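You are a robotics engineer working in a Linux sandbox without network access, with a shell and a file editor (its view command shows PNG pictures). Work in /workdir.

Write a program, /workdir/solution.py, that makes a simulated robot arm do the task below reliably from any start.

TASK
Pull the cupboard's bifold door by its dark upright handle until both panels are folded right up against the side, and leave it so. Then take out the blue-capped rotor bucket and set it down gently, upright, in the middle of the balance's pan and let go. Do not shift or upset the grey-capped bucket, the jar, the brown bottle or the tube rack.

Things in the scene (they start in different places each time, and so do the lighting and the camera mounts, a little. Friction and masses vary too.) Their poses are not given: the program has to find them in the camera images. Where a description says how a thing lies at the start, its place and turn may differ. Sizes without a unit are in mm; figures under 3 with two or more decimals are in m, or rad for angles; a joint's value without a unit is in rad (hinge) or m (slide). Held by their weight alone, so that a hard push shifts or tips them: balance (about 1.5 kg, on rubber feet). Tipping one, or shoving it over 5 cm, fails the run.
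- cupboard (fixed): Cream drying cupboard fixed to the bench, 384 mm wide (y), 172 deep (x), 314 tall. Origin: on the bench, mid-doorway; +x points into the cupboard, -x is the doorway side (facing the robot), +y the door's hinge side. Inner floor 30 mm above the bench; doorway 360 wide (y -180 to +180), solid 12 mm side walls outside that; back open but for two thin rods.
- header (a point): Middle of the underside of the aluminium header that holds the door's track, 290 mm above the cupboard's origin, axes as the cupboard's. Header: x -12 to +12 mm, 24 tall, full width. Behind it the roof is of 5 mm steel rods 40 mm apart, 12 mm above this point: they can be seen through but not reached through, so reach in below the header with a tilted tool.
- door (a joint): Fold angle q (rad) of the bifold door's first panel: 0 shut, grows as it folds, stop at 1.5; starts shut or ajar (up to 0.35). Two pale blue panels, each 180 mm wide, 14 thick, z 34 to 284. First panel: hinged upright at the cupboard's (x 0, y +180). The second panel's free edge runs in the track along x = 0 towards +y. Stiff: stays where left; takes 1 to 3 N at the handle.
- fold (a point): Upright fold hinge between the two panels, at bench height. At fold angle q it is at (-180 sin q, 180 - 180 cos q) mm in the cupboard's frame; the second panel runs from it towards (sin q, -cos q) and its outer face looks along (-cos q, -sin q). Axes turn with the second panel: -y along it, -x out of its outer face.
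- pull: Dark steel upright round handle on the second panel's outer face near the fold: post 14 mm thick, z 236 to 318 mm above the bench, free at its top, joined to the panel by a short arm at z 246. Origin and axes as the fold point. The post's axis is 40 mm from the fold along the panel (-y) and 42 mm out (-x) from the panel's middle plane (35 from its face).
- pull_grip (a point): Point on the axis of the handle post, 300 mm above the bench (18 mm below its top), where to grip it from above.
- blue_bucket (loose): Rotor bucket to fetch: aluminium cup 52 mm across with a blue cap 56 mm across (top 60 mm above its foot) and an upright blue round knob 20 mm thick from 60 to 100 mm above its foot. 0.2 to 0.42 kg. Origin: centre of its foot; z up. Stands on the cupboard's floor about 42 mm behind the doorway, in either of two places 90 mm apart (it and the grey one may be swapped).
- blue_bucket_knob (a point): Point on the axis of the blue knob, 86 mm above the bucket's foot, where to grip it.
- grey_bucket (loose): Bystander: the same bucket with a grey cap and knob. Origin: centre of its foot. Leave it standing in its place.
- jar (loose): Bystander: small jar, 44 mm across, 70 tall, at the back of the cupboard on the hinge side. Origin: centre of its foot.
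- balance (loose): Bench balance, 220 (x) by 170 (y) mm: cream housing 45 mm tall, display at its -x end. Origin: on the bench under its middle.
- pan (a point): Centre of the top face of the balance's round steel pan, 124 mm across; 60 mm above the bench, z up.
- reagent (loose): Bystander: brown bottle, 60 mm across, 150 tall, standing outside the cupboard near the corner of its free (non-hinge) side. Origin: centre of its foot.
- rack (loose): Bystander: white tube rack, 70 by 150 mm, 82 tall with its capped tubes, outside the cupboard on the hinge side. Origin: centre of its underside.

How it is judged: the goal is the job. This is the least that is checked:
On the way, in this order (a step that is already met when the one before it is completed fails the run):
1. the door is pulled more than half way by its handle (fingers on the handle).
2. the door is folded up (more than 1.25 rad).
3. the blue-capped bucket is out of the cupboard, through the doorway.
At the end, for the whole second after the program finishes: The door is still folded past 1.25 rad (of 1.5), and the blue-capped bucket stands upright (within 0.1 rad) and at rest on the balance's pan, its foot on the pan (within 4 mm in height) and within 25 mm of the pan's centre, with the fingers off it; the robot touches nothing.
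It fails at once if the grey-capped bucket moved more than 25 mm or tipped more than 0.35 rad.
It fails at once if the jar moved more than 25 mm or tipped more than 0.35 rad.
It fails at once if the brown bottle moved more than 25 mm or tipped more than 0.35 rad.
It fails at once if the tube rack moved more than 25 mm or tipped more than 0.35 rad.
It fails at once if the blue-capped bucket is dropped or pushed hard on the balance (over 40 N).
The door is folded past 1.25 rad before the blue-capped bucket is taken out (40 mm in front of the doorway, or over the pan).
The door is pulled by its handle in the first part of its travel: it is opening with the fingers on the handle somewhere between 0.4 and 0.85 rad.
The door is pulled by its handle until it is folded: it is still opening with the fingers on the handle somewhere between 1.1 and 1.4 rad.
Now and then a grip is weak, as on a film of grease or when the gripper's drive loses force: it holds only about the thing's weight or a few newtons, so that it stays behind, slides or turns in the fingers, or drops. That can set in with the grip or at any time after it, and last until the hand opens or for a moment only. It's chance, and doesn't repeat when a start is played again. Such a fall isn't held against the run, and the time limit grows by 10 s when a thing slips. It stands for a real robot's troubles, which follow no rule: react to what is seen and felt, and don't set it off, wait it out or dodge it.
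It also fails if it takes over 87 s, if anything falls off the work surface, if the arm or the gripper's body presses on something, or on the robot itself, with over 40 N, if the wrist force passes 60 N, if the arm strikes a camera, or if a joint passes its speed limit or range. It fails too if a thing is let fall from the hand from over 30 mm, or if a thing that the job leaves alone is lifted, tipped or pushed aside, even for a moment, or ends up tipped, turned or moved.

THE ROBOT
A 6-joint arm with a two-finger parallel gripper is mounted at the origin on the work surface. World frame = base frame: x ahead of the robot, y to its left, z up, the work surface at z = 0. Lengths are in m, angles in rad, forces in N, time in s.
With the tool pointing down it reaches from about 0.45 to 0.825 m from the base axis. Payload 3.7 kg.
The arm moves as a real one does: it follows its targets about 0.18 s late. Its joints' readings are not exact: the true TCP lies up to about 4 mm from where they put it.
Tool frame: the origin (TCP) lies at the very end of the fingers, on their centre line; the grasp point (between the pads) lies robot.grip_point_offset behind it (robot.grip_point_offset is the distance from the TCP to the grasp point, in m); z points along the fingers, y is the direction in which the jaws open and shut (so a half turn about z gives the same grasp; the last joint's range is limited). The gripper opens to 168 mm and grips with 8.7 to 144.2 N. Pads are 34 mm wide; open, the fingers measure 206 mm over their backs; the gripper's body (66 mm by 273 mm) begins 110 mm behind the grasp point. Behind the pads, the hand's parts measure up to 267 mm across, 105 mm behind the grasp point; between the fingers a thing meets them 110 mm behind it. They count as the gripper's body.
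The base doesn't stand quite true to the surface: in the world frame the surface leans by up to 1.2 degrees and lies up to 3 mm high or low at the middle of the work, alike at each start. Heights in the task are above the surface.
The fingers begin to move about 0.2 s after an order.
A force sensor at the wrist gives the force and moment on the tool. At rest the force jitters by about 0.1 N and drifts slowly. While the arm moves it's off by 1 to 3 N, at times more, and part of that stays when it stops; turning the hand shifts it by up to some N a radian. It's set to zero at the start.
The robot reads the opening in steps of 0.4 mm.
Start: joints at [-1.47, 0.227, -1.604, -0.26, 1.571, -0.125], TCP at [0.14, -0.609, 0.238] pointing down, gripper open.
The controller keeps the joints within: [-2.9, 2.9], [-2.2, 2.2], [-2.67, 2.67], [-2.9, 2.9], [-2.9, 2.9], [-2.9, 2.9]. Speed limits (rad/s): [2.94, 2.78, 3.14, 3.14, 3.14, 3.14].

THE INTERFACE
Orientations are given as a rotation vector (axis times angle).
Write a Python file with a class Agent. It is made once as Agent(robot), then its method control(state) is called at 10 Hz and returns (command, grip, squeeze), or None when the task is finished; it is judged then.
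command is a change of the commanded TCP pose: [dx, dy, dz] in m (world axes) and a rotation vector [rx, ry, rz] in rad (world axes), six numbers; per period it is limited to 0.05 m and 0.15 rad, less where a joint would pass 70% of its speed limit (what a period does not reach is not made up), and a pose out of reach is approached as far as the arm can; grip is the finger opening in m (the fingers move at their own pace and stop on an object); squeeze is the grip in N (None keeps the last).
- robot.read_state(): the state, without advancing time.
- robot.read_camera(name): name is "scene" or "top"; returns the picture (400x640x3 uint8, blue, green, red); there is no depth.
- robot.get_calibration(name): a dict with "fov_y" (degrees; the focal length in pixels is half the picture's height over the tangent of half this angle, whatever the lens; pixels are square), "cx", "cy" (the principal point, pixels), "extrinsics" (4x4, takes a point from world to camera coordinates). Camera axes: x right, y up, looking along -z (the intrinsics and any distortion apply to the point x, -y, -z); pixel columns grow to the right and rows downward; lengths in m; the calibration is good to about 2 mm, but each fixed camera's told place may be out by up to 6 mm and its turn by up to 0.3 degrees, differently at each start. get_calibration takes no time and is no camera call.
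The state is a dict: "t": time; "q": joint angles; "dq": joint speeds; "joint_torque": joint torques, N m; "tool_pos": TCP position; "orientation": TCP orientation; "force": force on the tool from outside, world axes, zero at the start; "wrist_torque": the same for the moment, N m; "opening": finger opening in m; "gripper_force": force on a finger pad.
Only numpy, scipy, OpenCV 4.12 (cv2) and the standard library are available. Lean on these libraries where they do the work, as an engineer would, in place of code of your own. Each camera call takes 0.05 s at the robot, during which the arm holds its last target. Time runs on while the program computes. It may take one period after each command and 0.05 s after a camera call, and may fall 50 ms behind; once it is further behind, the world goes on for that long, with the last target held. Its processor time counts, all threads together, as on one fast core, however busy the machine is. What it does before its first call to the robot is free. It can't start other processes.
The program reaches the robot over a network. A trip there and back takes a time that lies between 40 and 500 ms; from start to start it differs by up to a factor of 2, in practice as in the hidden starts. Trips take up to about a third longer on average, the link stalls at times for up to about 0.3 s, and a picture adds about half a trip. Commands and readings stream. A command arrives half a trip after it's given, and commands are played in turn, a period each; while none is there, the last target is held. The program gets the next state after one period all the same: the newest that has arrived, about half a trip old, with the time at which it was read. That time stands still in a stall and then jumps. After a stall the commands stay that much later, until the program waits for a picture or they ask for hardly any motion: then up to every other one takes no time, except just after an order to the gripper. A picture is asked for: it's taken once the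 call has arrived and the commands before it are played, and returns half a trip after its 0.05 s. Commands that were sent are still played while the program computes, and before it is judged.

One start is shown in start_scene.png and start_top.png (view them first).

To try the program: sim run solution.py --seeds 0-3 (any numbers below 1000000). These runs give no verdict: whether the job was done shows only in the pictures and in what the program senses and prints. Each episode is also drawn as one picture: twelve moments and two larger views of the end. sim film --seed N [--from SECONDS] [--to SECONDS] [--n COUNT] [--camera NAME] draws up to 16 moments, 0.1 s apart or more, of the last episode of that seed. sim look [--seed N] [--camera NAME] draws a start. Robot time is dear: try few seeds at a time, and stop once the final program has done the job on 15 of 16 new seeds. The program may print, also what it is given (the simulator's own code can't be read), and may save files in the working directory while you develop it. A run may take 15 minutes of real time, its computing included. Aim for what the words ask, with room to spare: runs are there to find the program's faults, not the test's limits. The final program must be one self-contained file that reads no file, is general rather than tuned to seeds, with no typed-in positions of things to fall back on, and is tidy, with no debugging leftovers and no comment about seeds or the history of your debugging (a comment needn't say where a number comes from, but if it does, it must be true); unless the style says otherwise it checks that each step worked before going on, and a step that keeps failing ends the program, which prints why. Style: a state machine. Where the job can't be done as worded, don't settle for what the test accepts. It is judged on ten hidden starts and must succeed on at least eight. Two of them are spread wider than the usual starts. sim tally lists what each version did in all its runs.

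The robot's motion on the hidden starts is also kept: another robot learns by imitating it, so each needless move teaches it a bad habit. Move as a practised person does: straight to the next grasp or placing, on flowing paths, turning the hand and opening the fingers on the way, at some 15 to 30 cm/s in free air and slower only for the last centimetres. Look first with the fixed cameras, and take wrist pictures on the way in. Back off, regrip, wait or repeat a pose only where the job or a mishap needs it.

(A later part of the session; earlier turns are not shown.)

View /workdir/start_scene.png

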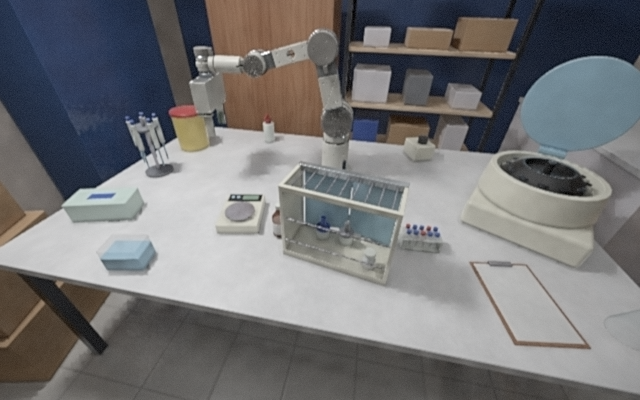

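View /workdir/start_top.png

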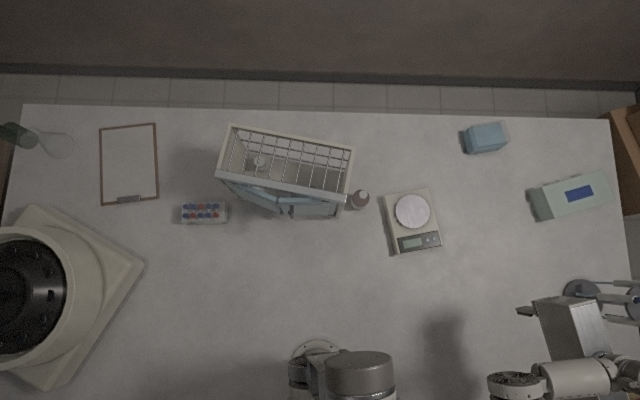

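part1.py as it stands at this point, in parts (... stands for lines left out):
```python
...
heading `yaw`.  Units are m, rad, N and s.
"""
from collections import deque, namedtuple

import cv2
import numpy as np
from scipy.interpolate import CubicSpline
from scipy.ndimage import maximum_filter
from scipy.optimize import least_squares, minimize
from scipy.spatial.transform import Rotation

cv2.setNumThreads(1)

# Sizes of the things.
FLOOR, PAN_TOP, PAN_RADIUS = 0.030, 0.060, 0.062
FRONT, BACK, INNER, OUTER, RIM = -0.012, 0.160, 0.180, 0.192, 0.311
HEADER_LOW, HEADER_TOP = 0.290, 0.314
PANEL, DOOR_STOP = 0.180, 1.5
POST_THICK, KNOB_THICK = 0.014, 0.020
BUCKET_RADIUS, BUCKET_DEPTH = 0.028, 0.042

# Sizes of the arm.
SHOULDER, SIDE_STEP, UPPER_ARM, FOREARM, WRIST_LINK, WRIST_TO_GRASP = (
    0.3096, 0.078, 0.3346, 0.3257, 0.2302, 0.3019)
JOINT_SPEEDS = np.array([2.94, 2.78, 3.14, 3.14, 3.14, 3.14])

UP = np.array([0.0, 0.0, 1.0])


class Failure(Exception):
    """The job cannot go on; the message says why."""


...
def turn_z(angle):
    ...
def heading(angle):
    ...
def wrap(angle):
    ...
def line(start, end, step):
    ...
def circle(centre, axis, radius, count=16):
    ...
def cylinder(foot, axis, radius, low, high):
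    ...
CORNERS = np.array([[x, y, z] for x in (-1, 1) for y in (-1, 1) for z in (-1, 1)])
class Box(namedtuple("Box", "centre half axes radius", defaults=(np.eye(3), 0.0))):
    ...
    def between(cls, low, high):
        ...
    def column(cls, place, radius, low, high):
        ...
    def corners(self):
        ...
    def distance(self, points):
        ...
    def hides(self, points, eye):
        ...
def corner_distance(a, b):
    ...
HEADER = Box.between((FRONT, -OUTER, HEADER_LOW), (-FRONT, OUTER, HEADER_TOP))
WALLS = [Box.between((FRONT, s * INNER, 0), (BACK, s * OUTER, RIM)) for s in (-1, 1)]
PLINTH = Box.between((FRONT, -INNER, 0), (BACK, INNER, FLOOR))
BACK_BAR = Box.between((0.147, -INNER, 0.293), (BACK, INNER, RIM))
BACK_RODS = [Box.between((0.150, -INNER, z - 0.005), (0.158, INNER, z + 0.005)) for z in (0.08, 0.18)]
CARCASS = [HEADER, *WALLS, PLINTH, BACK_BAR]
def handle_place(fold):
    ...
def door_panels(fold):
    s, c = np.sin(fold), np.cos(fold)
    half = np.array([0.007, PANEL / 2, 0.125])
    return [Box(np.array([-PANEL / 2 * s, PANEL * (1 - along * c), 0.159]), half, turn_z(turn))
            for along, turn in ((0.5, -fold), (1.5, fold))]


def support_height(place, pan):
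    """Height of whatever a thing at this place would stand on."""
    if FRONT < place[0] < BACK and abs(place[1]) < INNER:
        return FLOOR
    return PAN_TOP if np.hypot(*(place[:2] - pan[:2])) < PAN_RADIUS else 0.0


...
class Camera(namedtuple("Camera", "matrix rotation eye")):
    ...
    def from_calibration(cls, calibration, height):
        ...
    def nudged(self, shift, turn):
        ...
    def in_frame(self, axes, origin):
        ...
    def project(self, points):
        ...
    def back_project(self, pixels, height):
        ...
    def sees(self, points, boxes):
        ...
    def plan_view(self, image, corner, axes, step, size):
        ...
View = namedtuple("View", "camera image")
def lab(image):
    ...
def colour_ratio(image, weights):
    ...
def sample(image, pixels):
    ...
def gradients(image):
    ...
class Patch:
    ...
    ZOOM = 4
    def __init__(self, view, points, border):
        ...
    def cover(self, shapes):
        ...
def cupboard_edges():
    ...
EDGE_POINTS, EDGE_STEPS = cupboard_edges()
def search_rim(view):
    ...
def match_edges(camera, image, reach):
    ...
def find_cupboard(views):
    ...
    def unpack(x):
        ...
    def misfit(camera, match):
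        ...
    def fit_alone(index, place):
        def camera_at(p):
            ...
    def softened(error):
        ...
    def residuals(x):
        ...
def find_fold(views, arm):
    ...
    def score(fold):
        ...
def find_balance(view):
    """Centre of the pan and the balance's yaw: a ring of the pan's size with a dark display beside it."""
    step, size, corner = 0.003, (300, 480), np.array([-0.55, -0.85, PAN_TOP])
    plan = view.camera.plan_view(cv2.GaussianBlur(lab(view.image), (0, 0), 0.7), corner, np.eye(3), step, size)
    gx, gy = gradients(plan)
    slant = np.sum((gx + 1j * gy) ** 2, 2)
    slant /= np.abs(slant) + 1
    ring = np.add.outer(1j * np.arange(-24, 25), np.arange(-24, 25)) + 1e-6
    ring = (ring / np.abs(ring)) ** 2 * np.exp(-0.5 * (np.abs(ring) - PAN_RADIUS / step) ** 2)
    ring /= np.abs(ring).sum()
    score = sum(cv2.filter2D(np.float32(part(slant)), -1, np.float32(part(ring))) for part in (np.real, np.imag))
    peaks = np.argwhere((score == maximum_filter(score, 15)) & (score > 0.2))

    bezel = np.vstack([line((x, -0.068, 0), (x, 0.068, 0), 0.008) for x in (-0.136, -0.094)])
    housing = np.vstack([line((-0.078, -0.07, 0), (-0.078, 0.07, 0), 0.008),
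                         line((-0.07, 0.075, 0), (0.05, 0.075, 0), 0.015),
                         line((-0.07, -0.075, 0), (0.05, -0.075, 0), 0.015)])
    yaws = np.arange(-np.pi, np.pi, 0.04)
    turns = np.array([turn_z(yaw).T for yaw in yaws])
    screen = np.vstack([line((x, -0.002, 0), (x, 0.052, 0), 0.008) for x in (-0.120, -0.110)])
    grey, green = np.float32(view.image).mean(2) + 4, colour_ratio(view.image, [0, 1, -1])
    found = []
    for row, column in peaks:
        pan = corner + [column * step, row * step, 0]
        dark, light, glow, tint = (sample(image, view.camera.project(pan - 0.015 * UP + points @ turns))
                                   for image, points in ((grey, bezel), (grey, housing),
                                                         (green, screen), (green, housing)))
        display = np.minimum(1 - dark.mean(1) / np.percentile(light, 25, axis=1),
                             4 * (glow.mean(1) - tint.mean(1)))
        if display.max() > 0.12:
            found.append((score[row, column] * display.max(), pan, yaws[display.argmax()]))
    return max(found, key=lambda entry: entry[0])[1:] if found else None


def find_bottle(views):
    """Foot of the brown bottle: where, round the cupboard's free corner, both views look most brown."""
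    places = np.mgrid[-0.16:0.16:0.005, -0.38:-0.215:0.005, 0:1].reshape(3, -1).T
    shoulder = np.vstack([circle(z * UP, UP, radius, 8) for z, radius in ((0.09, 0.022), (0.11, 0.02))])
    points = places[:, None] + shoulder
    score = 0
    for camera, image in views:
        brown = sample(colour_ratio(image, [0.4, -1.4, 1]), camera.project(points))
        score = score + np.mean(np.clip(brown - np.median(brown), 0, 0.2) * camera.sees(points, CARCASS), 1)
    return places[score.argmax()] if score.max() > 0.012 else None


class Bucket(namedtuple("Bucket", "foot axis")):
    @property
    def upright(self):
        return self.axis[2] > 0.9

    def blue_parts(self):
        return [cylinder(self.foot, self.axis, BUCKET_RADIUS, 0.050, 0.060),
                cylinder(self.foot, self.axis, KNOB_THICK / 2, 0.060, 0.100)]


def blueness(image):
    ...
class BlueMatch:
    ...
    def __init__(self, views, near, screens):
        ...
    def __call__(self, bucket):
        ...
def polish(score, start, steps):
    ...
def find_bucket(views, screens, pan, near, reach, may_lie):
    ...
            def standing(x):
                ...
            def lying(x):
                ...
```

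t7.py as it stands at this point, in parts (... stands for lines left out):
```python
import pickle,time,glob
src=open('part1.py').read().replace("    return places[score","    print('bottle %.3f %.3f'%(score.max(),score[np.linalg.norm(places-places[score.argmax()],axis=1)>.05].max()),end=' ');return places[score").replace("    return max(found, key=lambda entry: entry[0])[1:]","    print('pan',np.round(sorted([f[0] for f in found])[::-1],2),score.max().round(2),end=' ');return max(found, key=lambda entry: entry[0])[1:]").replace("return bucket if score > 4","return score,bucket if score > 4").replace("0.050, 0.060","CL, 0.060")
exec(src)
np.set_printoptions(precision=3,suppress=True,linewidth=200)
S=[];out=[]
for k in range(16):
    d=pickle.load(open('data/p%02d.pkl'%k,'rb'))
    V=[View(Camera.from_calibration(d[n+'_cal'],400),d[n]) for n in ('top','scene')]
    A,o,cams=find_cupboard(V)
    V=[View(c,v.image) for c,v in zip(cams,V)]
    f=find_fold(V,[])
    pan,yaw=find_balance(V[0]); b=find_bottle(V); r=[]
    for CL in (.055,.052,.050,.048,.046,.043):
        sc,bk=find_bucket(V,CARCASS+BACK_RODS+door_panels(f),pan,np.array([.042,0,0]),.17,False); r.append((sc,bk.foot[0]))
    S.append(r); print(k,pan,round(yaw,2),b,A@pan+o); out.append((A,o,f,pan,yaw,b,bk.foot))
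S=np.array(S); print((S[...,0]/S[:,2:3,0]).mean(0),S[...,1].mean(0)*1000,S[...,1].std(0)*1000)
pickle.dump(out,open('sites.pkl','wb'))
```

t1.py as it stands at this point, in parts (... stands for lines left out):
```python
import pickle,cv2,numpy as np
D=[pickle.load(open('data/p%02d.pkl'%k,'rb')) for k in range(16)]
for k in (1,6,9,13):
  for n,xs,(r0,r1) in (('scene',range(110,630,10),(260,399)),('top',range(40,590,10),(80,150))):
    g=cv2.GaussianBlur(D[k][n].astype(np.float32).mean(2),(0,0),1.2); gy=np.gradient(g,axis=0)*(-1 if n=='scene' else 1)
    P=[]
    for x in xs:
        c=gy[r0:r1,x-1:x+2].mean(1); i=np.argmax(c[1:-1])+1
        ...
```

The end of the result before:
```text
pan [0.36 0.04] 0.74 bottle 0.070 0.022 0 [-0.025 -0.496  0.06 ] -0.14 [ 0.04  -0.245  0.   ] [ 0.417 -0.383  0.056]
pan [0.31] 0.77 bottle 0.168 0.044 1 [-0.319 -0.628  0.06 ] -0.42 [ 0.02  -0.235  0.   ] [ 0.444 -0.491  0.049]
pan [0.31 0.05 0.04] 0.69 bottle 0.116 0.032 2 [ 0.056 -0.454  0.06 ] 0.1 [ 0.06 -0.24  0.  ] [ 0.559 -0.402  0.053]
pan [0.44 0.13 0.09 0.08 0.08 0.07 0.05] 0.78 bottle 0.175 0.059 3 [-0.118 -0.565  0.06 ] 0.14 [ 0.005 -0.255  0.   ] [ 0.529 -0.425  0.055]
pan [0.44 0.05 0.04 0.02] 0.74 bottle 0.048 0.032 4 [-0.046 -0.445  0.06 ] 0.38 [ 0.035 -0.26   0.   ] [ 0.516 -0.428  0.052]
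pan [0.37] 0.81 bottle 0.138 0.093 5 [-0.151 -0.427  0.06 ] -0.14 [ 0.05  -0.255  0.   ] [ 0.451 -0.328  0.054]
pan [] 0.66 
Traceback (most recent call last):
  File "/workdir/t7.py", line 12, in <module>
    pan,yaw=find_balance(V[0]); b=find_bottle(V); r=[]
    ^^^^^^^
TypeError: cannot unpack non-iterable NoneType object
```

```bash
cd /workdir; cat > t8.py <<'EOF'
import pickle
src=open('part1.py').read().replace("        if display.max() > 0.12:","        if score[row,column]>.35: print(pan,score[row,column],display.max(),(1 - dark.mean(1) / np.percentile(light, 25, axis=1)).max(),(glow.mean(1) - tint.mean(1)).max())\n        if display.max() > 0.12:").replace("    bezel =","    cv2.imwrite('a.png',np.hstack([plan[...,0]*4,score*300]))\n    bezel =")
exec(src)
d=pickle.load(open('data/p06.pkl','rb'))
V=[View(Camera.from_calibration(d[n+'_cal'],400),d[n]) for n in ('top','scene')]
A,o,cams=find_cupboard(V)
V=[View(c,v.image) for c,v in zip(cams,V)]
print(find_balance(V[0]))
EOF
python3 t8.py 2>&1 | grep -v WARN
```

View /workdir/a.png

```text
[ 0.26  -0.718  0.06 ] 0.3795998 0.038930163 0.19045419 0.011612743
[-0.064 -0.421  0.06 ] 0.66282606 0.11277372 0.13994175 0.1075708
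None
```

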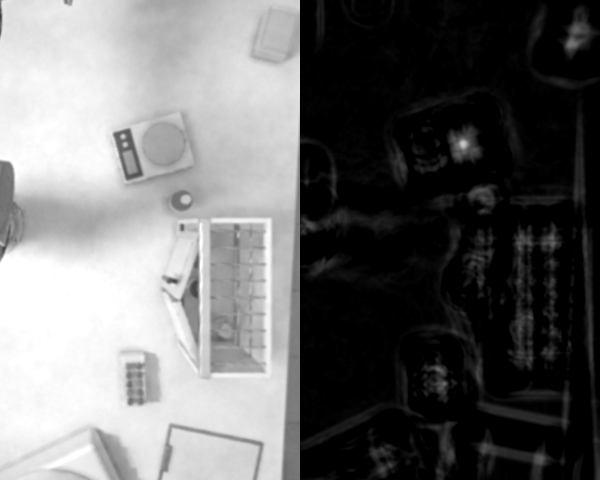

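```bash
cd /workdir; python3 - <<'EOF'
s=open('part1.py').read()
a=s.index('    bezel = np.vstack'); b=s.index('def find_bottle')
s=s[:a]+'''    def strip(xs, low, high):
        return np.vstack([line((x, low, -0.015), (x, high, -0.015), 0.008) for x in xs])

    display, screen = strip((-0.132, -0.113, -0.094), -0.068, 0.068), strip((-0.119, -0.107), 0, 0.05)
    housing = strip((-0.074,), -0.07, 0.07)
    yaws = np.arange(-np.pi, np.pi, 0.04)
    turns = np.array([turn_z(yaw).T for yaw in yaws])
    grey, green = np.float32(view.image).mean(2) + 4, colour_ratio(view.image, [0, 1, -1])
    found = []
    for row, column in peaks:
        pan = corner + [column * step, row * step, 0]
        dark, light, glow, tint = (sample(image, view.camera.project(pan + points @ turns)).mean(1)
                                   for image, points in ((grey, display), (grey, housing),
                                                         (green, screen), (green, housing)))
        likeness = np.minimum(1 - dark / light, 4 * (glow - tint))
        if likeness.max() > 0.12:
            found.append((score[row, column] ** 2 * likeness.max(), *pan[:2], yaws[likeness.argmax()]))
    if not found:
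        return None

    def outline(grow):
        x, y = 0.026 + grow, 0.074 + grow
        return np.vstack([circle(np.zeros(3), UP, PAN_RADIUS + grow, 48), strip((-BD - x, -BD + x), -0.06, 0.06),
                          *(np.linspace((-0.13, s * y, -0.015), (-0.096, s * y, -0.015), 10) for s in (-1, 1))])

    def sharpness(x):
        pixels = view.camera.project(np.r_[x[:2], PAN_TOP] + sides @ turn_z(x[2]).T)
        return np.sqrt(np.linalg.norm(np.subtract(*sample(colours, pixels)), axis=1)).mean()

    sides = np.array([outline(-0.003), outline(0.003)])
    x = polish(sharpness, np.array(max(found)[1:]), [0.004, 0.004, 0.04])[1]
    return np.r_[x[:2], PAN_TOP], x[2]


'''+s[b:]
s=s.replace('''    plan = view.camera.plan_view(cv2.GaussianBlur(lab(view.image), (0, 0), 0.7), corner, np.eye(3), step, size)
    gx, gy = gradients(plan)
''','''    colours = cv2.GaussianBlur(lab(view.image), (0, 0), 0.7)
    gx, gy = gradients(view.camera.plan_view(colours, corner, np.eye(3), step, size))
''')
open('part1.py','w').write(s)
t=open('t7.py').read()
t=t.replace('"    return max(found, key=lambda entry: entry[0])[1:]","    print(\'pan\',np.round(sorted([f[0] for f in found])[::-1],2),score.max().round(2),end=\' \');return max(found, key=lambda entry: entry[0])[1:]"','"    return np.r_[x[:2], PAN_TOP], x[2]","    SH.append(sharpness(x));BD==.113 and print(\'pan\',np.round(sorted([f[0] for f in found])[::-1],2),x-max(found)[1:],end=\' \');return np.r_[x[:2], PAN_TOP], x[2]"')
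t=t.replace("S=[];","SH=[];S=[];").replace("    pan,yaw=find_balance(V[0]); b","    for BD in (.109,.111,.115,.117,.119,.113): pan,yaw=find_balance(V[0])\n    b")+"print(np.reshape(SH,(-1,6)).mean(0))\n"
open('t7.py','w').write(t)
EOF
OMP_NUM_THREADS=1 python3 t7.py
```

```text
pan [0.28 0.02 0.01 0.01 0.01 0.01 0.01] [ 0.003 -0.002  0.028] bottle 0.070 0.022 0 [-0.022 -0.498  0.06 ] -0.11 [ 0.04  -0.245  0.   ] [ 0.42  -0.385  0.056]
pan [0.33 0.01 0.01 0.01] [ 0.004 -0.002  0.025] bottle 0.168 0.044 1 [-0.315 -0.63   0.06 ] -0.4 [ 0.02  -0.235  0.   ] [ 0.448 -0.492  0.049]
pan [0.26 0.03 0.02 0.01 0.01 0.01] [ 0.004 -0.003 -0.007] bottle 0.116 0.032 2 [ 0.06  -0.457  0.06 ] 0.09 [ 0.06 -0.24  0.  ] [ 0.563 -0.406  0.053]
pan [0.35 0.04 0.02 0.02 0.02 0.02 0.02 0.01 0.01] [0.    0.    0.032] bottle 0.175 0.059 3 [-0.118 -0.565  0.06 ] 0.21 [ 0.005 -0.255  0.   ] [ 0.529 -0.424  0.055]
pan [0.32 0.04 0.01 0.01 0.01 0.01 0.01 0.01 0.01] [ 0.002 -0.001  0.001] bottle 0.048 0.032 4 [-0.044 -0.446  0.06 ] 0.38 [ 0.035 -0.26   0.   ] [ 0.517 -0.429  0.052]
pan [0.36 0.01 0.01] [ 0.004 -0.002  0.014] bottle 0.138 0.093 5 [-0.147 -0.429  0.06 ] -0.13 [ 0.05  -0.255  0.   ] [ 0.454 -0.331  0.054]
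pan [0.16 0.01 0.01 0.01] [ 0.006 -0.002  0.014] bottle 0.093 0.067 6 [-0.058 -0.423  0.06 ] -0.29 [-0.01  -0.245  0.   ] [ 0.521 -0.275  0.056]
pan [0.26 0.04 0.02 0.02 0.02 0.02 0.01 0.01 0.01 0.01 0.01 0.01] [0.002 0.001 0.042] bottle 0.122 0.041 7 [-0.164 -0.462  0.06 ] -0.42 [ 0.005 -0.255  0.   ] [ 0.461 -0.371  0.054]
pan [0.35 0.02 0.02 0.02 0.02 0.02 0.02 0.02 0.01 0.01 0.01 0.01] [ 0.002 -0.002  0.082] bottle 0.114 0.036 8 [-0.041 -0.42   0.06 ] -0.18 [ 0.035 -0.26   0.   ] [ 0.419 -0.378  0.054]
pan [0.27 0.01 0.01] [ 0.002 -0.001  0.009] bottle 0.189 0.062 9 [-0.317 -0.497  0.06 ] 0.03 [ 0.07 -0.24  0.  ] [ 0.378 -0.409  0.053]
pan [0.25 0.02 0.01 0.01 0.01] [ 0.001 -0.001 -0.014] bottle 0.061 0.020 10 [-0.138 -0.365  0.06 ] 0.28 [ 0.   -0.24  0.  ] [ 0.376 -0.385  0.051]
pan [0.2] [ 0.002 -0.003 -0.015] bottle 0.144 0.061 11 [-0.089 -0.427  0.06 ] 0.2 [ 0.07  -0.245  0.   ] [ 0.406 -0.253  0.057]
pan [0.39 0.04 0.03 0.02 0.02 0.02 0.02] [0.002 0.001 0.041] bottle 0.047 0.012 12 [-0.239 -0.39   0.06 ] 0.34 [ 0.055 -0.235  0.   ] [ 0.374 -0.356  0.051]
pan [0.24 0.02 0.01] [ 0.    -0.    -0.029] bottle 0.103 0.024 13 [ 0.026 -0.502  0.06 ] -0.09 [ 0.025 -0.25   0.   ] [ 0.418 -0.338  0.055]
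pan [0.37 0.04 0.03 0.02 0.02 0.02 0.02 0.02 0.01 0.01 0.01] [0.002 0.001 0.018] bottle 0.115 0.039 14 [-0.068 -0.432  0.06 ] 0.04 [ 0.03 -0.25  0.  ] [ 0.596 -0.318  0.053]
pan [0.33 0.03 0.03 0.02 0.02 0.02 0.02 0.01 0.01 0.01 0.01 0.01 0.01] [ 0.    -0.    -0.037] bottle 0.054 0.032 15 [-0.043 -0.445  0.06 ] 0.38 [-0.005 -0.38   0.   ] [ 0.403 -0.389  0.052]
[0.987 0.996 1.    1.002 1.001 0.997] [40.097 38.966 38.189 37.359 36.501 34.994] [3.724 3.533 3.587 3.716 3.92  4.297]
[3.565 3.576 3.51  3.374 3.251 3.56 ]
```

```bash
cd /workdir; python3 - <<'EOF'
s=open('part1.py').read()
s=s.replace("(-BD - x, -BD + x)","(-0.111 - x, -0.111 + x)").replace("(-0.132, -0.113, -0.094)","(-0.130, -0.111, -0.092)").replace("(-0.119, -0.107)","(-0.117, -0.105)").replace("(-0.13, s * y, -0.015), (-0.096,","(-0.128, s * y, -0.015), (-0.094,")
s=s.replace("def find_bottle(views):","def find_bottle(views, balance):").replace("reshape(3, -1).T\n    shoulder","reshape(3, -1).T\n    places = places[balance.distance(places) > 0.03]\n    shoulder")
s=s.replace('''def support_height''','''def balance_housing(pan, yaw):
    return Box(np.r_[pan[:2], 0.0225] - 0.038 * heading(yaw), np.array([0.110, 0.085, 0.0225]), turn_z(yaw))


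def support_height''')
s=s.replace("0.050, 0.060","0.048, 0.060")
open('part1.py','w').write(s)
EOF
cat > t7.py <<'EOF'
import pickle,time,glob
exec(open('part1.py').read())
np.set_printoptions(precision=1,suppress=True,linewidth=200)
S=[];out=[]
for k in range(16):
    d=pickle.load(open('data/p%02d.pkl'%k,'rb'))
    V=[View(Camera.from_calibration(d[n+'_cal'],400),d[n]) for n in ('top','scene')]
    A,o,cams=find_cupboard(V)
    V=[View(c,v.image) for c,v in zip(cams,V)]
    f=find_fold(V,[])
    pan,yaw=find_balance(V[0]); b=find_bottle(V,balance_housing(pan,yaw)); r=[]
    for VV,h in ((V[1:],.0005),(V[1:],.005),(V[1:],.01),(V[:1],.005),(V,.01),(V,.005)):
        rods=[Box.between((0.150, -INNER, z - h), (0.158, INNER, z + h)) for z in (0.08, 0.18)]
        bk=find_bucket(VV,CARCASS+rods+door_panels(f),pan,np.array([.042,0,0]),.17,False); r.append(bk.foot[:2]*1000 if bk else [np.nan]*2)
    S.append(r); print(k,b*1000,np.array(r).T.ravel()); out.append((A,o,f,pan,yaw,b,bk.foot))
print(np.nanmean(S,0)[:,0],np.nanstd(S,0)[:,0])
pickle.dump(out,open('sites.pkl','wb'))
EOF
OMP_NUM_THREADS=1 python3 t7.py
```

```text
0 [  40. -245.    0.] [ 38.4  37.4  35.9   nan  39.   39.  -75.6 -76.3 -76.7   nan -76.7 -76.8]
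1 [  20. -235.    0.] [30.6 32.1 32.   nan 32.  32.1 18.1 17.8 17.8  nan 17.8 17.8]
2 [  60. -240.    0.] [38.9 39.1 39.   nan 38.  38.2 14.  13.8 13.9  nan 13.4 13.6]
3 [   5. -255.    0.] [ 36.3  37.5  37.5   nan  37.5  37.5 -74.6 -74.7 -74.7   nan -74.7 -74.7]
4 [  35. -260.    0.] [ 37.   36.9  35.3   nan  35.2  36.9 -75.7 -75.7 -76.5   nan -76.5 -75.7]
5 [  50. -255.    0.] [ 32.8  32.8  31.8   nan  31.8  32.8 -77.5 -77.4 -77.7   nan -77.7 -77.4]
6 [ -10. -245.    0.] [37.9 39.4 43.1  nan 44.4 43.3 10.2 11.1 11.7  nan 11.5 11.3]
7 [   5. -255.    0.] [ 35.   35.1  35.8   nan  36.4  36.4 -76.9 -77.  -77.    nan -77.8 -77.7]
8 [  35. -260.    0.] [37.9 37.9 37.2  nan 36.2 36.1 13.2 13.2 13.2  nan 12.7 12.7]
9 [  70. -240.    0.] [36.6 37.7 39.1 38.9 39.  38.  15.6 15.6 15.4 14.3 15.  15. ]
10 [   0. -240.    0.] [ 32.1  30.6  27.8   nan  27.8  30.6 -78.2 -78.5 -79.6   nan -79.6 -78.5]
11 [  70. -245.    0.] [ 41.4  40.5  40.5   nan  40.3  40.7 -72.2 -72.4 -72.4   nan -73.4 -73.5]
12 [  55. -235.    0.] [40.6 40.2 40.1  nan 40.1 40.2  9.5  9.4  9.5  nan  9.5  9.4]
13 [  25. -250.    0.] [ 42.3  41.3  41.2  46.3  45.   44.3 -78.1 -78.3 -78.2 -78.5 -78.2 -78.3]
14 [  30. -250.    0.] [37.9 38.2 36.7 28.9 36.3 38.3 16.  15.9 16.2 14.6 15.2 15.7]
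15 [  40. -380.    0.] [ 36.   35.1  35.1   nan  32.2  33.5 -74.4 -74.7 -74.8   nan -76.  -75.1]
[37.  37.  36.8 38.  36.9 37.4] [3.1 3.  3.8 7.2 4.4 3.7]
```

```bash
cd /workdir; cat > t8.py <<'EOF'
import pickle
exec(open('part1.py').read())
R=[]
for k in (15,4,12,5):
  d=pickle.load(open('data/p%02d.pkl'%k,'rb')); A,o,f,pan,yaw,b,_=pickle.load(open('sites.pkl','rb'))[k]; r=[]
  for n in ('top','scene'):
    c=Camera.from_calibration(d[n+'_cal'],400).in_frame(A,o); u=c.project(np.array([.03,-.28,.1])).astype(int); im=d[n][u[1]-40:u[1]+40,u[0]-50:u[0]+50]
    r+=[im,np.repeat(np.uint8(np.clip(colour_ratio(im,[.4,-1.4,1])*1000+80,0,255))[...,None],3,2)]
  R.append(np.hstack(r))
cv2.imwrite('a.png',cv2.resize(np.vstack(R),None,fx=4,fy=4))
EOF
python3 t8.py
```

View /workdir/a.png

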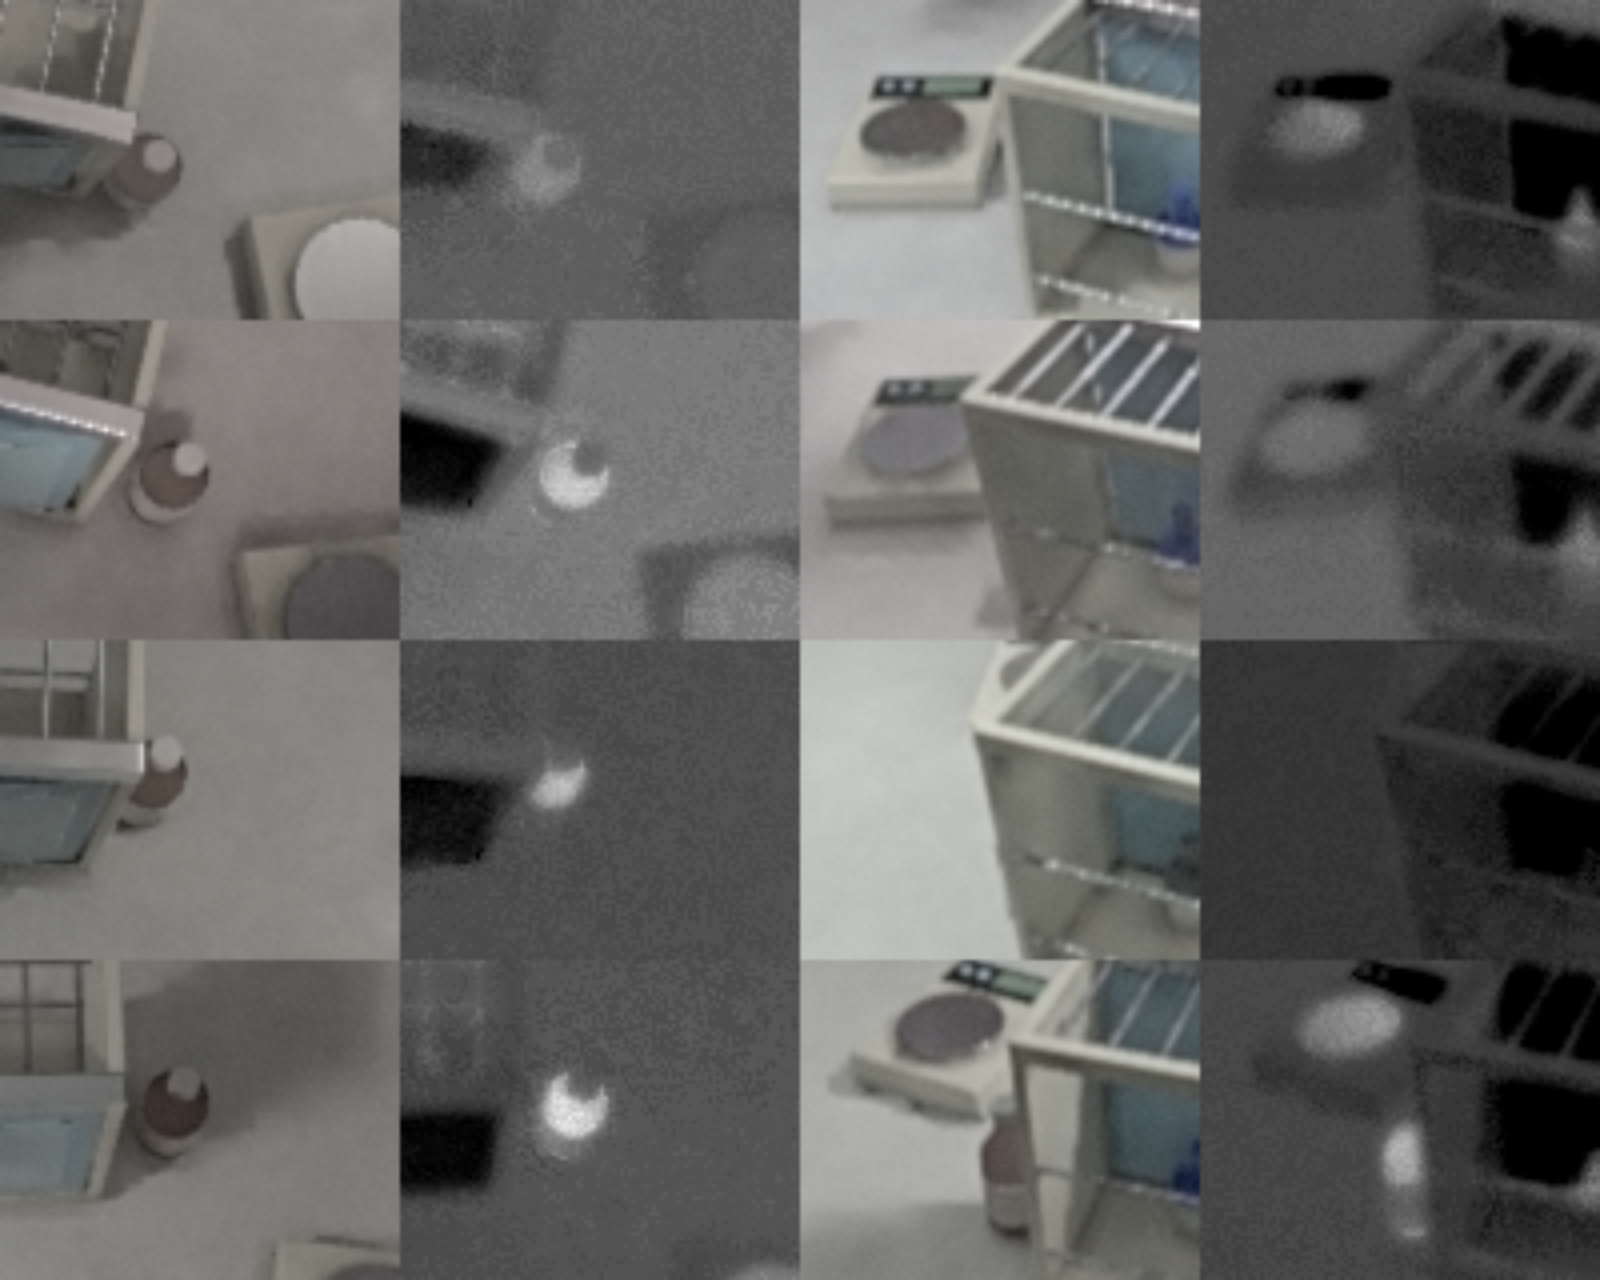

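```bash
cd /workdir; python3 - <<'EOF'
s=open('part1.py').read()
a=s.index('def find_bottle'); b=s.index('class Bucket')
s=s[:a]+'''def find_bottle(view, balance):
    """Foot of the brown bottle: the place round the cupboard's free corner that looks most brown."""
    places = np.mgrid[-0.16:0.16:0.005, -0.38:-0.22:0.005, 0:1].reshape(3, -1).T
    places = places[balance.distance(places) > 0.03]
    points = places[:, None] + np.vstack([circle(z * UP, UP, 0.021, 8) for z in (0.09, 0.11)])
    brown = sample(colour_ratio(view.image, [0.4, -1.4, 1]), view.camera.project(points))
    score = np.mean(np.clip(brown - np.median(brown), 0, 0.2) * view.camera.sees(points, CARCASS), 1)
    return places[score.argmax()] if score.max() > 0.008 else None


'''+s[b:]
s=s.replace('''    def blue_parts(self):''','''    def hull(self):
        return np.vstack([circle(self.foot + height * self.axis, self.axis, radius, 12)
                          for height, radius in ((0, 0.026), (0.056, BUCKET_RADIUS))])

    def blue_parts(self):''')
open('part1.py','w').write(s)
EOF
cat > part2.py <<'EOF'

# ------------------------------------------------------------------------------------ planning

OPEN = 0.046            # finger opening on the way to the post or the knob
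KNOB_GRIP = 0.089       # height of the grasp point above the bucket's foot
POST_GRIP = 0.305       # height of the grasp point on the handle post
POSE_SCALE = np.array([1, 1, 1, 0.2, 0.2])      # weighs turns against travel
HAND_BODY = Box.between((-0.033, -0.1365, -0.249), (0.033, 0.1365, -0.105))

# A solid to keep `margin` away from; `ridges` are the points of it that could meet a flat of the hand.
Obstacle = namedtuple("Obstacle", "box margin ridges", defaults=(np.zeros((0, 3)),))


def pillar(place, radius, low, high, margin):
    ridges = line((*place[:2], low), (*place[:2], max(low, high - radius)), 0.01)
    return Obstacle(Box.column(place, radius, low, high), margin, ridges)


def hand_axes(poses):
    cy, sy, ct, st = (f(poses[..., i]) for i in (3, 4) for f in (np.cos, np.sin))
    return np.stack([np.stack(row, -1) for row in
                     ((ct * cy, sy, st * cy), (ct * sy, -cy, st * sy), (st, 0 * st, -ct))], -2)


class Site:
    """The cupboard's frame and the things in it, as far as they are known."""

    def __init__(self, axes, origin):
        self.axes, self.origin = axes, origin
        self.fold = self.pan = self.balance = self.bottle = self.bucket = self.grey = None

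    def from_world(self, points):
        return (points - self.origin) @ self.axes

    def arm(self, poses):
        """Joint angles, the joints' places from shoulder to wrist, and the shoulder-to-wrist span."""
        x, y, z = np.moveaxis(self.axes @ hand_axes(poses), -1, 0)
        wrist = poses[:, :3] @ self.axes.T + self.origin - WRIST_TO_GRASP * z
        out = np.sqrt(np.maximum(wrist[:, 0] ** 2 + wrist[:, 1] ** 2 - SIDE_STEP ** 2, 1e-6))
        base = np.arctan2(wrist[:, 1], wrist[:, 0]) - np.arctan2(SIDE_STEP, out)
        ahead = np.stack([np.cos(base), np.sin(base), 0 * base], -1)
        left = np.stack([-np.sin(base), np.cos(base), 0 * base], -1)

        def pointing(pitch):
            return np.sin(pitch)[:, None] * ahead + np.cos(pitch)[:, None] * UP

        pitch = np.arctan2(-z[:, 2], np.sum(z * ahead, 1))
        link = pointing(pitch)
        out, rise = out - WRIST_LINK * np.sin(pitch), wrist[:, 2] - SHOULDER - WRIST_LINK * np.cos(pitch)
        span = np.hypot(out, rise)
        bend = np.arccos(np.clip((span ** 2 - UPPER_ARM ** 2 - FOREARM ** 2) / (2 * UPPER_ARM * FOREARM), -1, 1))
        lift = np.arctan2(out, rise) - np.arctan2(FOREARM * np.sin(bend), UPPER_ARM + FOREARM * np.cos(bend))
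        angles = np.stack([base, lift, -bend, pitch - lift - bend, np.arccos(-np.sum(z * left, 1)),
                           np.arctan2(-np.sum(y * link, 1), np.sum(x * link, 1))], -1)
        side = SIDE_STEP * left
        shoulder, knuckle = SHOULDER * UP + side, wrist - WRIST_LINK * link
        elbow = shoulder + UPPER_ARM * pointing(lift)
        chain = np.stack([shoulder, elbow, elbow - side, knuckle - side, knuckle, wrist], 1)
        return angles, self.from_world(chain), span

    def arm_boxes(self, pose):
        """Rough boxes round the hand and the links, for what they hide from a camera."""
        axes = hand_axes(pose)
        boxes = [Box(pose[:3] + axes @ HAND_BODY.centre, HAND_BODY.half, axes)]
        chain = self.arm(pose[None])[1][0]
        for start, end, radius in zip(chain, chain[1:], (0.05, 0.075, 0.05, 0.055, 0.045)):
            length = np.linalg.norm(end - start)
            axes = Rotation.align_vectors([end - start], [UP])[0].as_matrix()
            boxes.append(Box((start + end) / 2, np.array([radius, radius, length / 2 + radius]), axes))
        return boxes

    def obstacles(self, fold, bucket=None):
        panels = door_panels(fold)
        corner = panels[1].centre + panels[1].axes @ (panels[1].half * [-1, 1, 1])
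        found = [
            Obstacle(Box.between((-2, -2, -1), (2, 2, 0)), 0.025),
            Obstacle(PLINTH, 0.014),
            Obstacle(Box.between((FRONT, -OUTER, HEADER_LOW), (BACK, OUTER, HEADER_TOP)), 0.022, np.vstack(
                [line((FRONT, -OUTER, z), (FRONT, OUTER, z), 0.01) for z in (HEADER_LOW, HEADER_TOP)])),
            Obstacle(WALLS[0], 0.022, line((FRONT, -INNER, 0.1), (FRONT, -INNER, RIM), 0.01)),
            Obstacle(WALLS[1], 0.022),
            Obstacle(panels[0], 0.022),
            Obstacle(panels[1], 0.022, np.vstack([line(corner, corner - panels[1].axes[:, 1] * PANEL, 0.01),
                                                  line(corner, corner - 0.18 * UP, 0.01)])),
            pillar(handle_place(fold), POST_THICK / 2, 0.236, 0.324, 0.022),
            pillar(self.bottle, 0.030, 0, 0.160, 0.030),
            pillar(self.grey, BUCKET_RADIUS, FLOOR, FLOOR + 0.060, 0.025),
            pillar(self.grey, KNOB_THICK / 2, FLOOR + 0.060, FLOOR + 0.105, 0.025),
            Obstacle(self.balance, 0.030),
            Obstacle(Box.column(self.pan, PAN_RADIUS, 0, PAN_TOP), 0.030),
            Obstacle(Box.column(self.from_world(np.zeros(3)), 0.065, 0, 0.25), 0.020)]
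        if bucket is not None and bucket.upright:
            base = bucket.foot[2]
            found += [Obstacle(Box.column(bucket.foot, BUCKET_RADIUS, base, base + 0.060), 0.015),
                      pillar(bucket.foot, KNOB_THICK / 2, base + 0.060, base + 0.105, 0.015)]
        elif bucket is not None:
            axes = turn_z(np.arctan2(bucket.axis[1], bucket.axis[0]))
            found += [Obstacle(Box(bucket.foot + middle * bucket.axis, np.array([half, radius, radius]), axes), 0.015)
                      for middle, half, radius in ((0.03, 0.03, BUCKET_RADIUS), (0.08, 0.02, KNOB_THICK / 2))]
        return found


class Planner:
    """Finds smooth hand paths that keep clear of the obstacles and within the arm's reach.

    The slow methods are generators, so that they can be run a little at a time while the arm moves.
    """
    ARM_MARGINS = [0.012, 0.030, 0.014, 0.020, 0.020, 0.015]
    WAYPOINTS = 22

    def __init__(self, site, obstacles, opening, load=np.zeros((0, 3))):
        self.site, self.obstacles = site, obstacles
        self.finger = Box.between((-0.017, opening / 2, -0.105), (0.017, opening / 2 + 0.019, 0.0115))
        tip = self.finger.corners()[1::2]
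        self.hand_points = np.vstack([[(0, 0, -z) for z in (0.27, 0.31, 0.35)], HAND_BODY.corners(),
                                      tip, tip * [1, -1, 1], load])
        self.radii = np.r_[0.055, [0.042] * 7, np.zeros(len(self.hand_points) - 3)]
        self.margins = np.r_[[obstacle.margin for obstacle in obstacles], self.ARM_MARGINS]

    def clearances(self, poses):
        """For each pose, the room left to each obstacle and then to each of the arm's own limits."""
        axes, places = hand_axes(poses), poses[:, None, :3]
        angles, chain, span = self.site.arm(poses)
        points = np.concatenate([chain[:, 3:4], np.linspace(chain[:, 4], chain[:, 5], 4, False, axis=1),
                                 places + self.hand_points @ axes.transpose(0, 2, 1)], 1)
        room = []
        for box, _, ridges in self.obstacles:
            gap = (box.distance(points) - self.radii).min(1)
            if len(ridges):
                local = (ridges - places) @ axes
                local[..., 1] = np.abs(local[..., 1])
                gap = np.minimum(gap, np.minimum(HAND_BODY.distance(local), self.finger.distance(local)).min(1)
                                 - box.radius)
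            room.append(gap)
        forearm = (np.linspace(chain[:, 2], chain[:, 3], 7, axis=1) - places) @ axes
        # Folded tightly, the wrist housing meets the arm: at joint 4 = -2.80 with joint 3 = -2.45.
        wrist_fold = angles[:, 3] + 2.80 + 0.3 * np.minimum(angles[:, 2] + 2.45, 0)
        room += [span - 0.155, UPPER_ARM + FOREARM - span, 0.22 * wrist_fold,
                 0.2 * (1.2 - np.abs(angles[:, 4] - np.pi / 2)), 0.2 * (2.7 - np.abs(angles[:, 5])),
                 HAND_BODY.distance(forearm).min(1) - 0.045]
        return np.stack(room, 1)

    def crowding(self, poses):
        return np.sum(np.maximum(1 - self.clearances(poses) / self.margins, 0) ** 3, 1)

    def path(self, corners, lead_in=None, lead_out=None, level=None, free_yaw=False):
        """Relax the polyline through `corners` into a path.

        The path leaves along `lead_in` and arrives along `lead_out`, keeps its tilt near `level`,
        and with `free_yaw` may end on any heading.  Returns None if there is no clear path.
        """
        corners = np.array(corners)
        run = np.r_[0, np.cumsum(np.linalg.norm(np.diff(corners, axis=0) * POSE_SCALE, axis=1) + 1e-6)]
        count = self.WAYPOINTS
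        along = run[-1] * (np.linspace(0, 1, count) - 0.6 * np.sin(np.linspace(0, 2 * np.pi, count)) / (2 * np.pi))
        guess = np.column_stack([np.interp(along, run, column) for column in corners.T])
        free = np.ones(guess.shape, bool)
        free[[0, -1]] = False
        for lead, end, beside in ((lead_in, 0, 1), (lead_out, -1, -2)):
            if lead is not None:
                guess[beside] = guess[end] + np.r_[lead, 0, 0] * (along[beside] - along[end])
                free[beside] = False
        free[-2:, 3] |= free_yaw

        # Next to its ends a path can be no roomier than they are.
        first, last = self.clearances(guess[[0, -1]])
        margins = np.minimum(self.margins, 0.25 * np.minimum(4 * first + along[:, None],
                                                             4 * last + along[::-1, None]))
        if free_yaw:
            margins[:, len(self.obstacles):] = self.ARM_MARGINS

        gaps = np.diff(along)
        slope = np.diff(np.eye(count), axis=0) / gaps[:, None]
        bend = np.diff(slope, axis=0) / np.sqrt((gaps[1:] + gaps[:-1]) / 2)[:, None]
        smooth = np.kron(np.vstack([slope * np.sqrt(gaps)[:, None], 0.07 * bend]), np.diag(POSE_SCALE))

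        def filled(x):
            poses = guess.copy()
            poses[free] = x
            return poses

        def strain(poses):
            tilt = 0 * poses[:, 4] if level is None else poses[:, 4] - level
            wanted = np.tile(margins, (len(poses) // count, 1))
            return np.column_stack([60 * np.maximum(wanted - self.clearances(poses), 0), 0.35 * tilt])

        def residuals(x):
            return np.r_[smooth @ filled(x).ravel(), strain(filled(x)).ravel()]

        def jacobian(x):
            nudges = np.vstack([np.zeros(5), 2e-4 / POSE_SCALE * np.eye(5)])
            values = strain((filled(x) + nudges[:, None]).reshape(-1, 5)).reshape(6, count, -1)
            blocks = (values[1:] - values[0]).transpose(1, 2, 0) * POSE_SCALE / 2e-4
            return np.vstack([smooth, block_diag(*blocks)])[:, free.ravel()]

        x, cost = guess[free], np.inf
        for _ in range(12):
            fit = least_squares(lambda step: residuals(x + step), np.zeros(len(x)), lambda step: jacobian(x + step),
                                x_scale=(0.05 / POSE_SCALE * free)[free], max_nfev=6)
            x = x + fit.x
            yield
            if fit.cost > 0.985 * cost:
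                break
            cost = fit.cost
        poses = filled(x)
        if np.any(self.clearances(poses) < np.minimum(margins - 0.006, 0.003)):
            return None
        return CubicSpline(along, poses)(np.linspace(0, run[-1], 150))


def choose_grasp(site, bucket):
    """The roomiest grasp of the knob, and the hand's tilt at which the bucket then stands upright."""
    planner = Planner(site, site.obstacles(site.fold), OPEN)
    knob = bucket.foot + KNOB_GRIP * bucket.axis
    if bucket.upright:
        ahead = knob - site.from_world(np.zeros(3))
        yaws, tilts, righting = np.arctan2(ahead[1], ahead[0]) + np.arange(-1.3, 1.31, 0.1), np.arange(0, 1.05, 0.08), 0
    else:
        yaws, tilts, righting = [np.arctan2(bucket.axis[1], bucket.axis[0])], np.arange(-0.9, -0.3, 0.05), np.pi / 2

    def cost(turns):
        poses = np.column_stack([np.tile(knob, (len(turns), 1)), turns])
        return planner.crowding(poses) + 0.02 * (turns[:, 1] + righting) ** 2 + 0.002 * turns[:, 0] ** 2

    turns = np.array([(yaw, tilt) for yaw in yaws for tilt in tilts])
    best = turns[cost(turns).argmin()]
    yield
    if bucket.upright:
        best = polish(lambda turn: -cost(turn[None])[0], best, [0.04, 0.04])[1]
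        yield
    grasp = np.r_[knob, best]
    if planner.clearances(grasp[None]).min() < 0.002:
        raise Failure("there is no room for the hand at the bucket's knob")
    return grasp, best[1] + righting


def plan_fetch(site, start):
    """Paths from `start` to the bucket's knob and from there to just above the pan."""
    bucket = site.bucket
    grasp, level = yield from choose_grasp(site, bucket)
    inside = bucket.foot[0] > FRONT and abs(bucket.foot[1]) < INNER
    if inside:
        before = np.array([-0.07, (grasp[1] - 0.03) / 2, 0.19, grasp[3] / 2, 0.35])
        corners = [start, start + [0, 0, 0.05, 0, 0], [-0.13, -0.03, max(start[2], 0.19), 0, 0], before, grasp]
        if start[2] < HEADER_LOW:
            corners = [start, before, grasp]
    else:
        corners = [start, grasp + [0, 0, 0.12, 0, 0], grasp]
    reach = yield from Planner(site, site.obstacles(site.fold, bucket), OPEN).path(corners, lead_in=UP)

    load = (bucket.hull() - grasp[:3]) @ hand_axes(grasp)
    planner = Planner(site, site.obstacles(site.fold), KNOB_THICK, load)
    ahead = site.pan - site.from_world(np.zeros(3))
    ends = np.array([(*site.pan + (KNOB_GRIP + 0.005) * UP, np.arctan2(ahead[1], ahead[0]) + turn, level)
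                     for turn in np.arange(-1.6, 1.0, 0.1)])
    end = ends[np.argmin(planner.crowding(ends) + 0.02 * (ends[:, 3] - grasp[3]) ** 2)]
    corners = [grasp, grasp + [0, 0, 0.02, 0, 0]]
    if inside:
        corners.append([-0.07, min(grasp[1], -0.03), 0.145, grasp[3] / 2, 0.5])
    if grasp[1] > site.bottle[1]:
        corners.append([min(site.bottle[0] - 0.09, -0.08), site.bottle[1], 0.17, end[3] / 2, 0.5])
    corners += [end + [0, 0, 0.035, 0, 0], end]
    carry = yield from planner.path(corners, lead_in=UP, lead_out=-UP, level=level, free_yaw=True)
    if reach is None or carry is None:
        raise Failure("found no clear way to the bucket or on to the pan")
    return reach, carry


def timed(site, path, speed, arrival=0.3):
    """The path's pose at each control period, easing in and out and slowing for bends and joints."""
    steps = np.diff(path, axis=0) * POSE_SCALE
    lengths = np.linalg.norm(steps, axis=1) + 1e-9
    joint_time = (np.abs(np.diff(site.arm(path)[0], axis=0)) / (0.5 * JOINT_SPEEDS)).max(1)
    limit = np.minimum(speed, lengths / (joint_time + 1e-9))
    curvature = np.linalg.norm(np.diff(steps / lengths[:, None], axis=0), axis=1) / lengths[1:]
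    limit = np.r_[0, np.minimum(np.minimum(limit[1:], limit[:-1]), np.sqrt(0.6 / (curvature + 1e-9))), 0]
    for i in range(1, len(path)):
        limit[i] = min(limit[i], np.sqrt(limit[i - 1] ** 2 + 2 * 0.55 * lengths[i - 1]))
    for i in range(len(path) - 2, -1, -1):
        limit[i] = min(limit[i], np.sqrt(limit[i + 1] ** 2 + 2 * arrival * lengths[i]))
    times = np.r_[0, np.cumsum(2 * lengths / (limit[1:] + limit[:-1]))]
    ticks = np.linspace(0, times[-1], int(times[-1] / PERIOD) + 2)[1:]
    return np.column_stack([np.interp(ticks, times, column) for column in path.T])

EOF
sed -i 's/^from scipy.ndimage/from scipy.linalg import block_diag\nfrom scipy.ndimage/; s/^UP = np.array/PERIOD = 0.1\nUP = np.array/' part1.py
cat > t9.py <<'EOF'
import pickle,time,sys
exec(open('part1.py').read()+open('part2.py').read())
np.set_printoptions(precision=2,suppress=True,linewidth=220)
def run(g):
    T=[]
    while True:
        t=time.process_time()
        try: next(g); T.append(time.process_time()-t)
        except StopIteration as e: return e.value,T
def mk(k,y=None,shift=0):
    A,o,f,pan,yaw,b,foot=pickle.load(open('sites.pkl','rb'))[k]
    s=Site(A,o+[shift,0,0]); s.fold=1.49; s.pan=pan-[shift,0,0]; s.balance=balance_housing(s.pan,yaw); s.bottle=b if b[1]>-.3 else np.array([.01,-.24,0])
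    y=foot[1] if y is None else y
    s.bucket=Bucket(np.array([.04,y,.03]),UP); s.grey=np.array([.042,-.06-y,.03]); return s
if __name__=='__main__':
  for k in range(16):
    for y in (-.076,.014):
        s=mk(k,y,float(sys.argv[1]))
        try: (r,c),T=run(plan_fetch(s,np.r_[handle_place(1.49)[:2],POST_GRIP,0,0]))
        except Failure as e: print(k,y,s.origin,e); continue
        P=Planner(s,s.obstacles(1.49),OPEN); cr=P.clearances(r)[30:]; 
        P=Planner(s,s.obstacles(1.49),.02,(s.bucket.hull()-c[0,:3])@hand_axes(c[0])); cc=P.clearances(c)[10:-15]
        print(k,y,s.origin[:2],'grasp',np.degrees(c[0,3:]).round(),'reach %.0f(%d) carry %.0f(%d) g %.0f'%(cr.min()*1e3,cr.min(0).argmin(),cc.min()*1e3,cc.min(0).argmin(),cr[-1].min()*1e3),'tilt',np.degrees(c[0,4]-c[:,4].min()).round(),'endyaw',np.degrees(c[-1,3]).round(),'zmax %.3f'%c[:,2].max(),'T',len(timed(s,r,.27)),len(timed(s,c,.25)),'cpu %.2f %.2f'%(sum(T),max(T)))
EOF
OMP_NUM_THREADS=1 python3 t9.py 0
```

```text
0 -0.076 [0.54 0.1 ] grasp [-13.  43.] reach 12(14) carry 11(14) g 21 tilt 27.0 endyaw -14.0 zmax 0.200 T 31 34 cpu 0.34 0.06
0 0.014 [0.54 0.1 ] grasp [21. 48.] reach 9(14) carry 9(14) g 21 tilt 29.0 endyaw 18.0 zmax 0.213 T 34 39 cpu 0.31 0.06
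1 -0.076 [0.64 0.19] grasp [-13.  43.] reach 18(7) carry 19(3) g 21 tilt 0.0 endyaw -5.0 zmax 0.216 T 29 37 cpu 0.31 0.06
1 0.014 [0.64 0.19] grasp [23. 49.] reach 21(2) carry 22(7) g 21 tilt 3.0 endyaw -6.0 zmax 0.209 T 30 41 cpu 0.25 0.06
2 -0.076 [0.58 0.06] grasp [-13.  43.] reach 18(7) carry 12(14) g 21 tilt 17.0 endyaw -12.0 zmax 0.210 T 31 31 cpu 0.33 0.05
2 0.014 [0.58 0.06] grasp [21. 48.] reach 12(14) carry 10(14) g 21 tilt 24.0 endyaw 19.0 zmax 0.193 T 33 35 cpu 0.34 0.05
3 -0.076 [0.63 0.14] grasp [-10.  47.] reach 17(7) carry 19(3) g 21 tilt 0.0 endyaw -9.0 zmax 0.216 T 30 32 cpu 0.29 0.05
3 0.014 [0.63 0.14] grasp [21. 48.] reach 21(2) carry 22(3) g 21 tilt 0.0 endyaw 18.0 zmax 0.213 T 31 36 cpu 0.35 0.06
4 -0.076 [0.64 0.  ] grasp [-10.  47.] reach 17(7) carry 19(3) g 21 tilt 1.0 endyaw -9.0 zmax 0.213 T 30 27 cpu 0.26 0.06
4 0.014 [0.64 0.  ] grasp [21. 48.] reach 21(2) carry 21(3) g 21 tilt 0.0 endyaw 17.0 zmax 0.210 T 31 31 cpu 0.29 0.05
5 -0.076 [ 0.64  0.08 -0.  ] found no clear way to the bucket or on to the pan
5 0.014 [0.64 0.08] grasp [21. 48.] reach 21(2) carry 12(14) g 21 tilt 8.0 endyaw 19.0 zmax 0.197 T 31 30 cpu 0.29 0.06
6 -0.076 [0.6  0.15] grasp [-10.  47.] reach 17(7) carry 12(14) g 21 tilt 19.0 endyaw -7.0 zmax 0.215 T 31 27 cpu 0.32 0.07
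6 0.014 [0.6  0.15] grasp [21. 48.] reach 21(2) carry 12(14) g 21 tilt 19.0 endyaw 18.0 zmax 0.209 T 32 31 cpu 0.28 0.06
7 -0.076 [0.57 0.11] grasp [-10.  47.] reach 17(7) carry 11(14) g 21 tilt 12.0 endyaw -9.0 zmax 0.204 T 31 29 cpu 0.32 0.05
7 0.014 [0.57 0.11] grasp [21. 48.] reach 16(14) carry 12(14) g 21 tilt 14.0 endyaw 6.0 zmax 0.208 T 32 33 cpu 0.43 0.07
8 -0.076 [ 0.5   0.04 -0.  ] found no clear way to the bucket or on to the pan
8 0.014 [ 0.5   0.04 -0.  ] found no clear way to the bucket or on to the pan
9 -0.076 [0.64 0.12] grasp [-13.  43.] reach 21(7) carry 12(14) g 21 tilt 4.0 endyaw -13.0 zmax 0.202 T 29 33 cpu 0.39 0.07
9 0.014 [0.64 0.12] grasp [21. 48.] reach 21(2) carry 12(14) g 21 tilt 3.0 endyaw -2.0 zmax 0.206 T 30 36 cpu 0.24 0.05
10 -0.076 [ 0.56 -0.04] grasp [-13.  43.] reach 18(7) carry 11(14) g 21 tilt 13.0 endyaw -4.0 zmax 0.204 T 31 26 cpu 0.32 0.05
10 0.014 [ 0.56 -0.04] grasp [21. 48.] reach 9(14) carry 11(14) g 21 tilt 19.0 endyaw 12.0 zmax 0.197 T 32 30 cpu 0.33 0.06
11 -0.076 [0.53 0.16] grasp [-13.  43.] reach 18(7) carry 11(14) g 21 tilt 29.0 endyaw -84.0 zmax 0.216 T 31 36 cpu 0.38 0.05
11 0.014 [0.53 0.16] grasp [21. 48.] reach 9(14) carry 12(14) g 21 tilt 29.0 endyaw -90.0 zmax 0.238 T 33 41 cpu 0.37 0.05
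12 -0.076 [ 0.66  0.   -0.  ] found no clear way to the bucket or on to the pan
12 0.014 [0.66 0.  ] grasp [21. 48.] reach 21(2) carry 12(14) g 21 tilt 5.0 endyaw 14.0 zmax 0.201 T 30 30 cpu 0.25 0.04
13 -0.076 [0.48 0.16] grasp [-13.  43.] reach 4(14) carry 2(14) g 21 tilt 31.0 endyaw -29.0 zmax 0.230 T 32 44 cpu 0.37 0.05
13 0.014 [0.48 0.16] grasp [19. 45.] reach 4(14) carry 3(14) g 12 tilt 33.0 endyaw 13.0 zmax 0.228 T 36 45 cpu 0.31 0.06
14 -0.076 [0.6  0.12] grasp [-13.  43.] reach 18(7) carry 21(3) g 21 tilt 0.0 endyaw -11.0 zmax 0.203 T 30 26 cpu 0.34 0.04
14 0.014 [0.6  0.12] grasp [21. 48.] reach 21(2) carry 21(3) g 21 tilt 0.0 endyaw 18.0 zmax 0.210 T 31 30 cpu 0.32 0.06
15 -0.076 [ 0.53  0.04 -0.  ] found no clear way to the bucket or on to the pan
15 0.014 [0.53 0.04] grasp [21. 48.] reach 7(14) carry 7(14) g 13 tilt 31.0 endyaw 17.0 zmax 0.203 T 34 37 cpu 0.39 0.07
```

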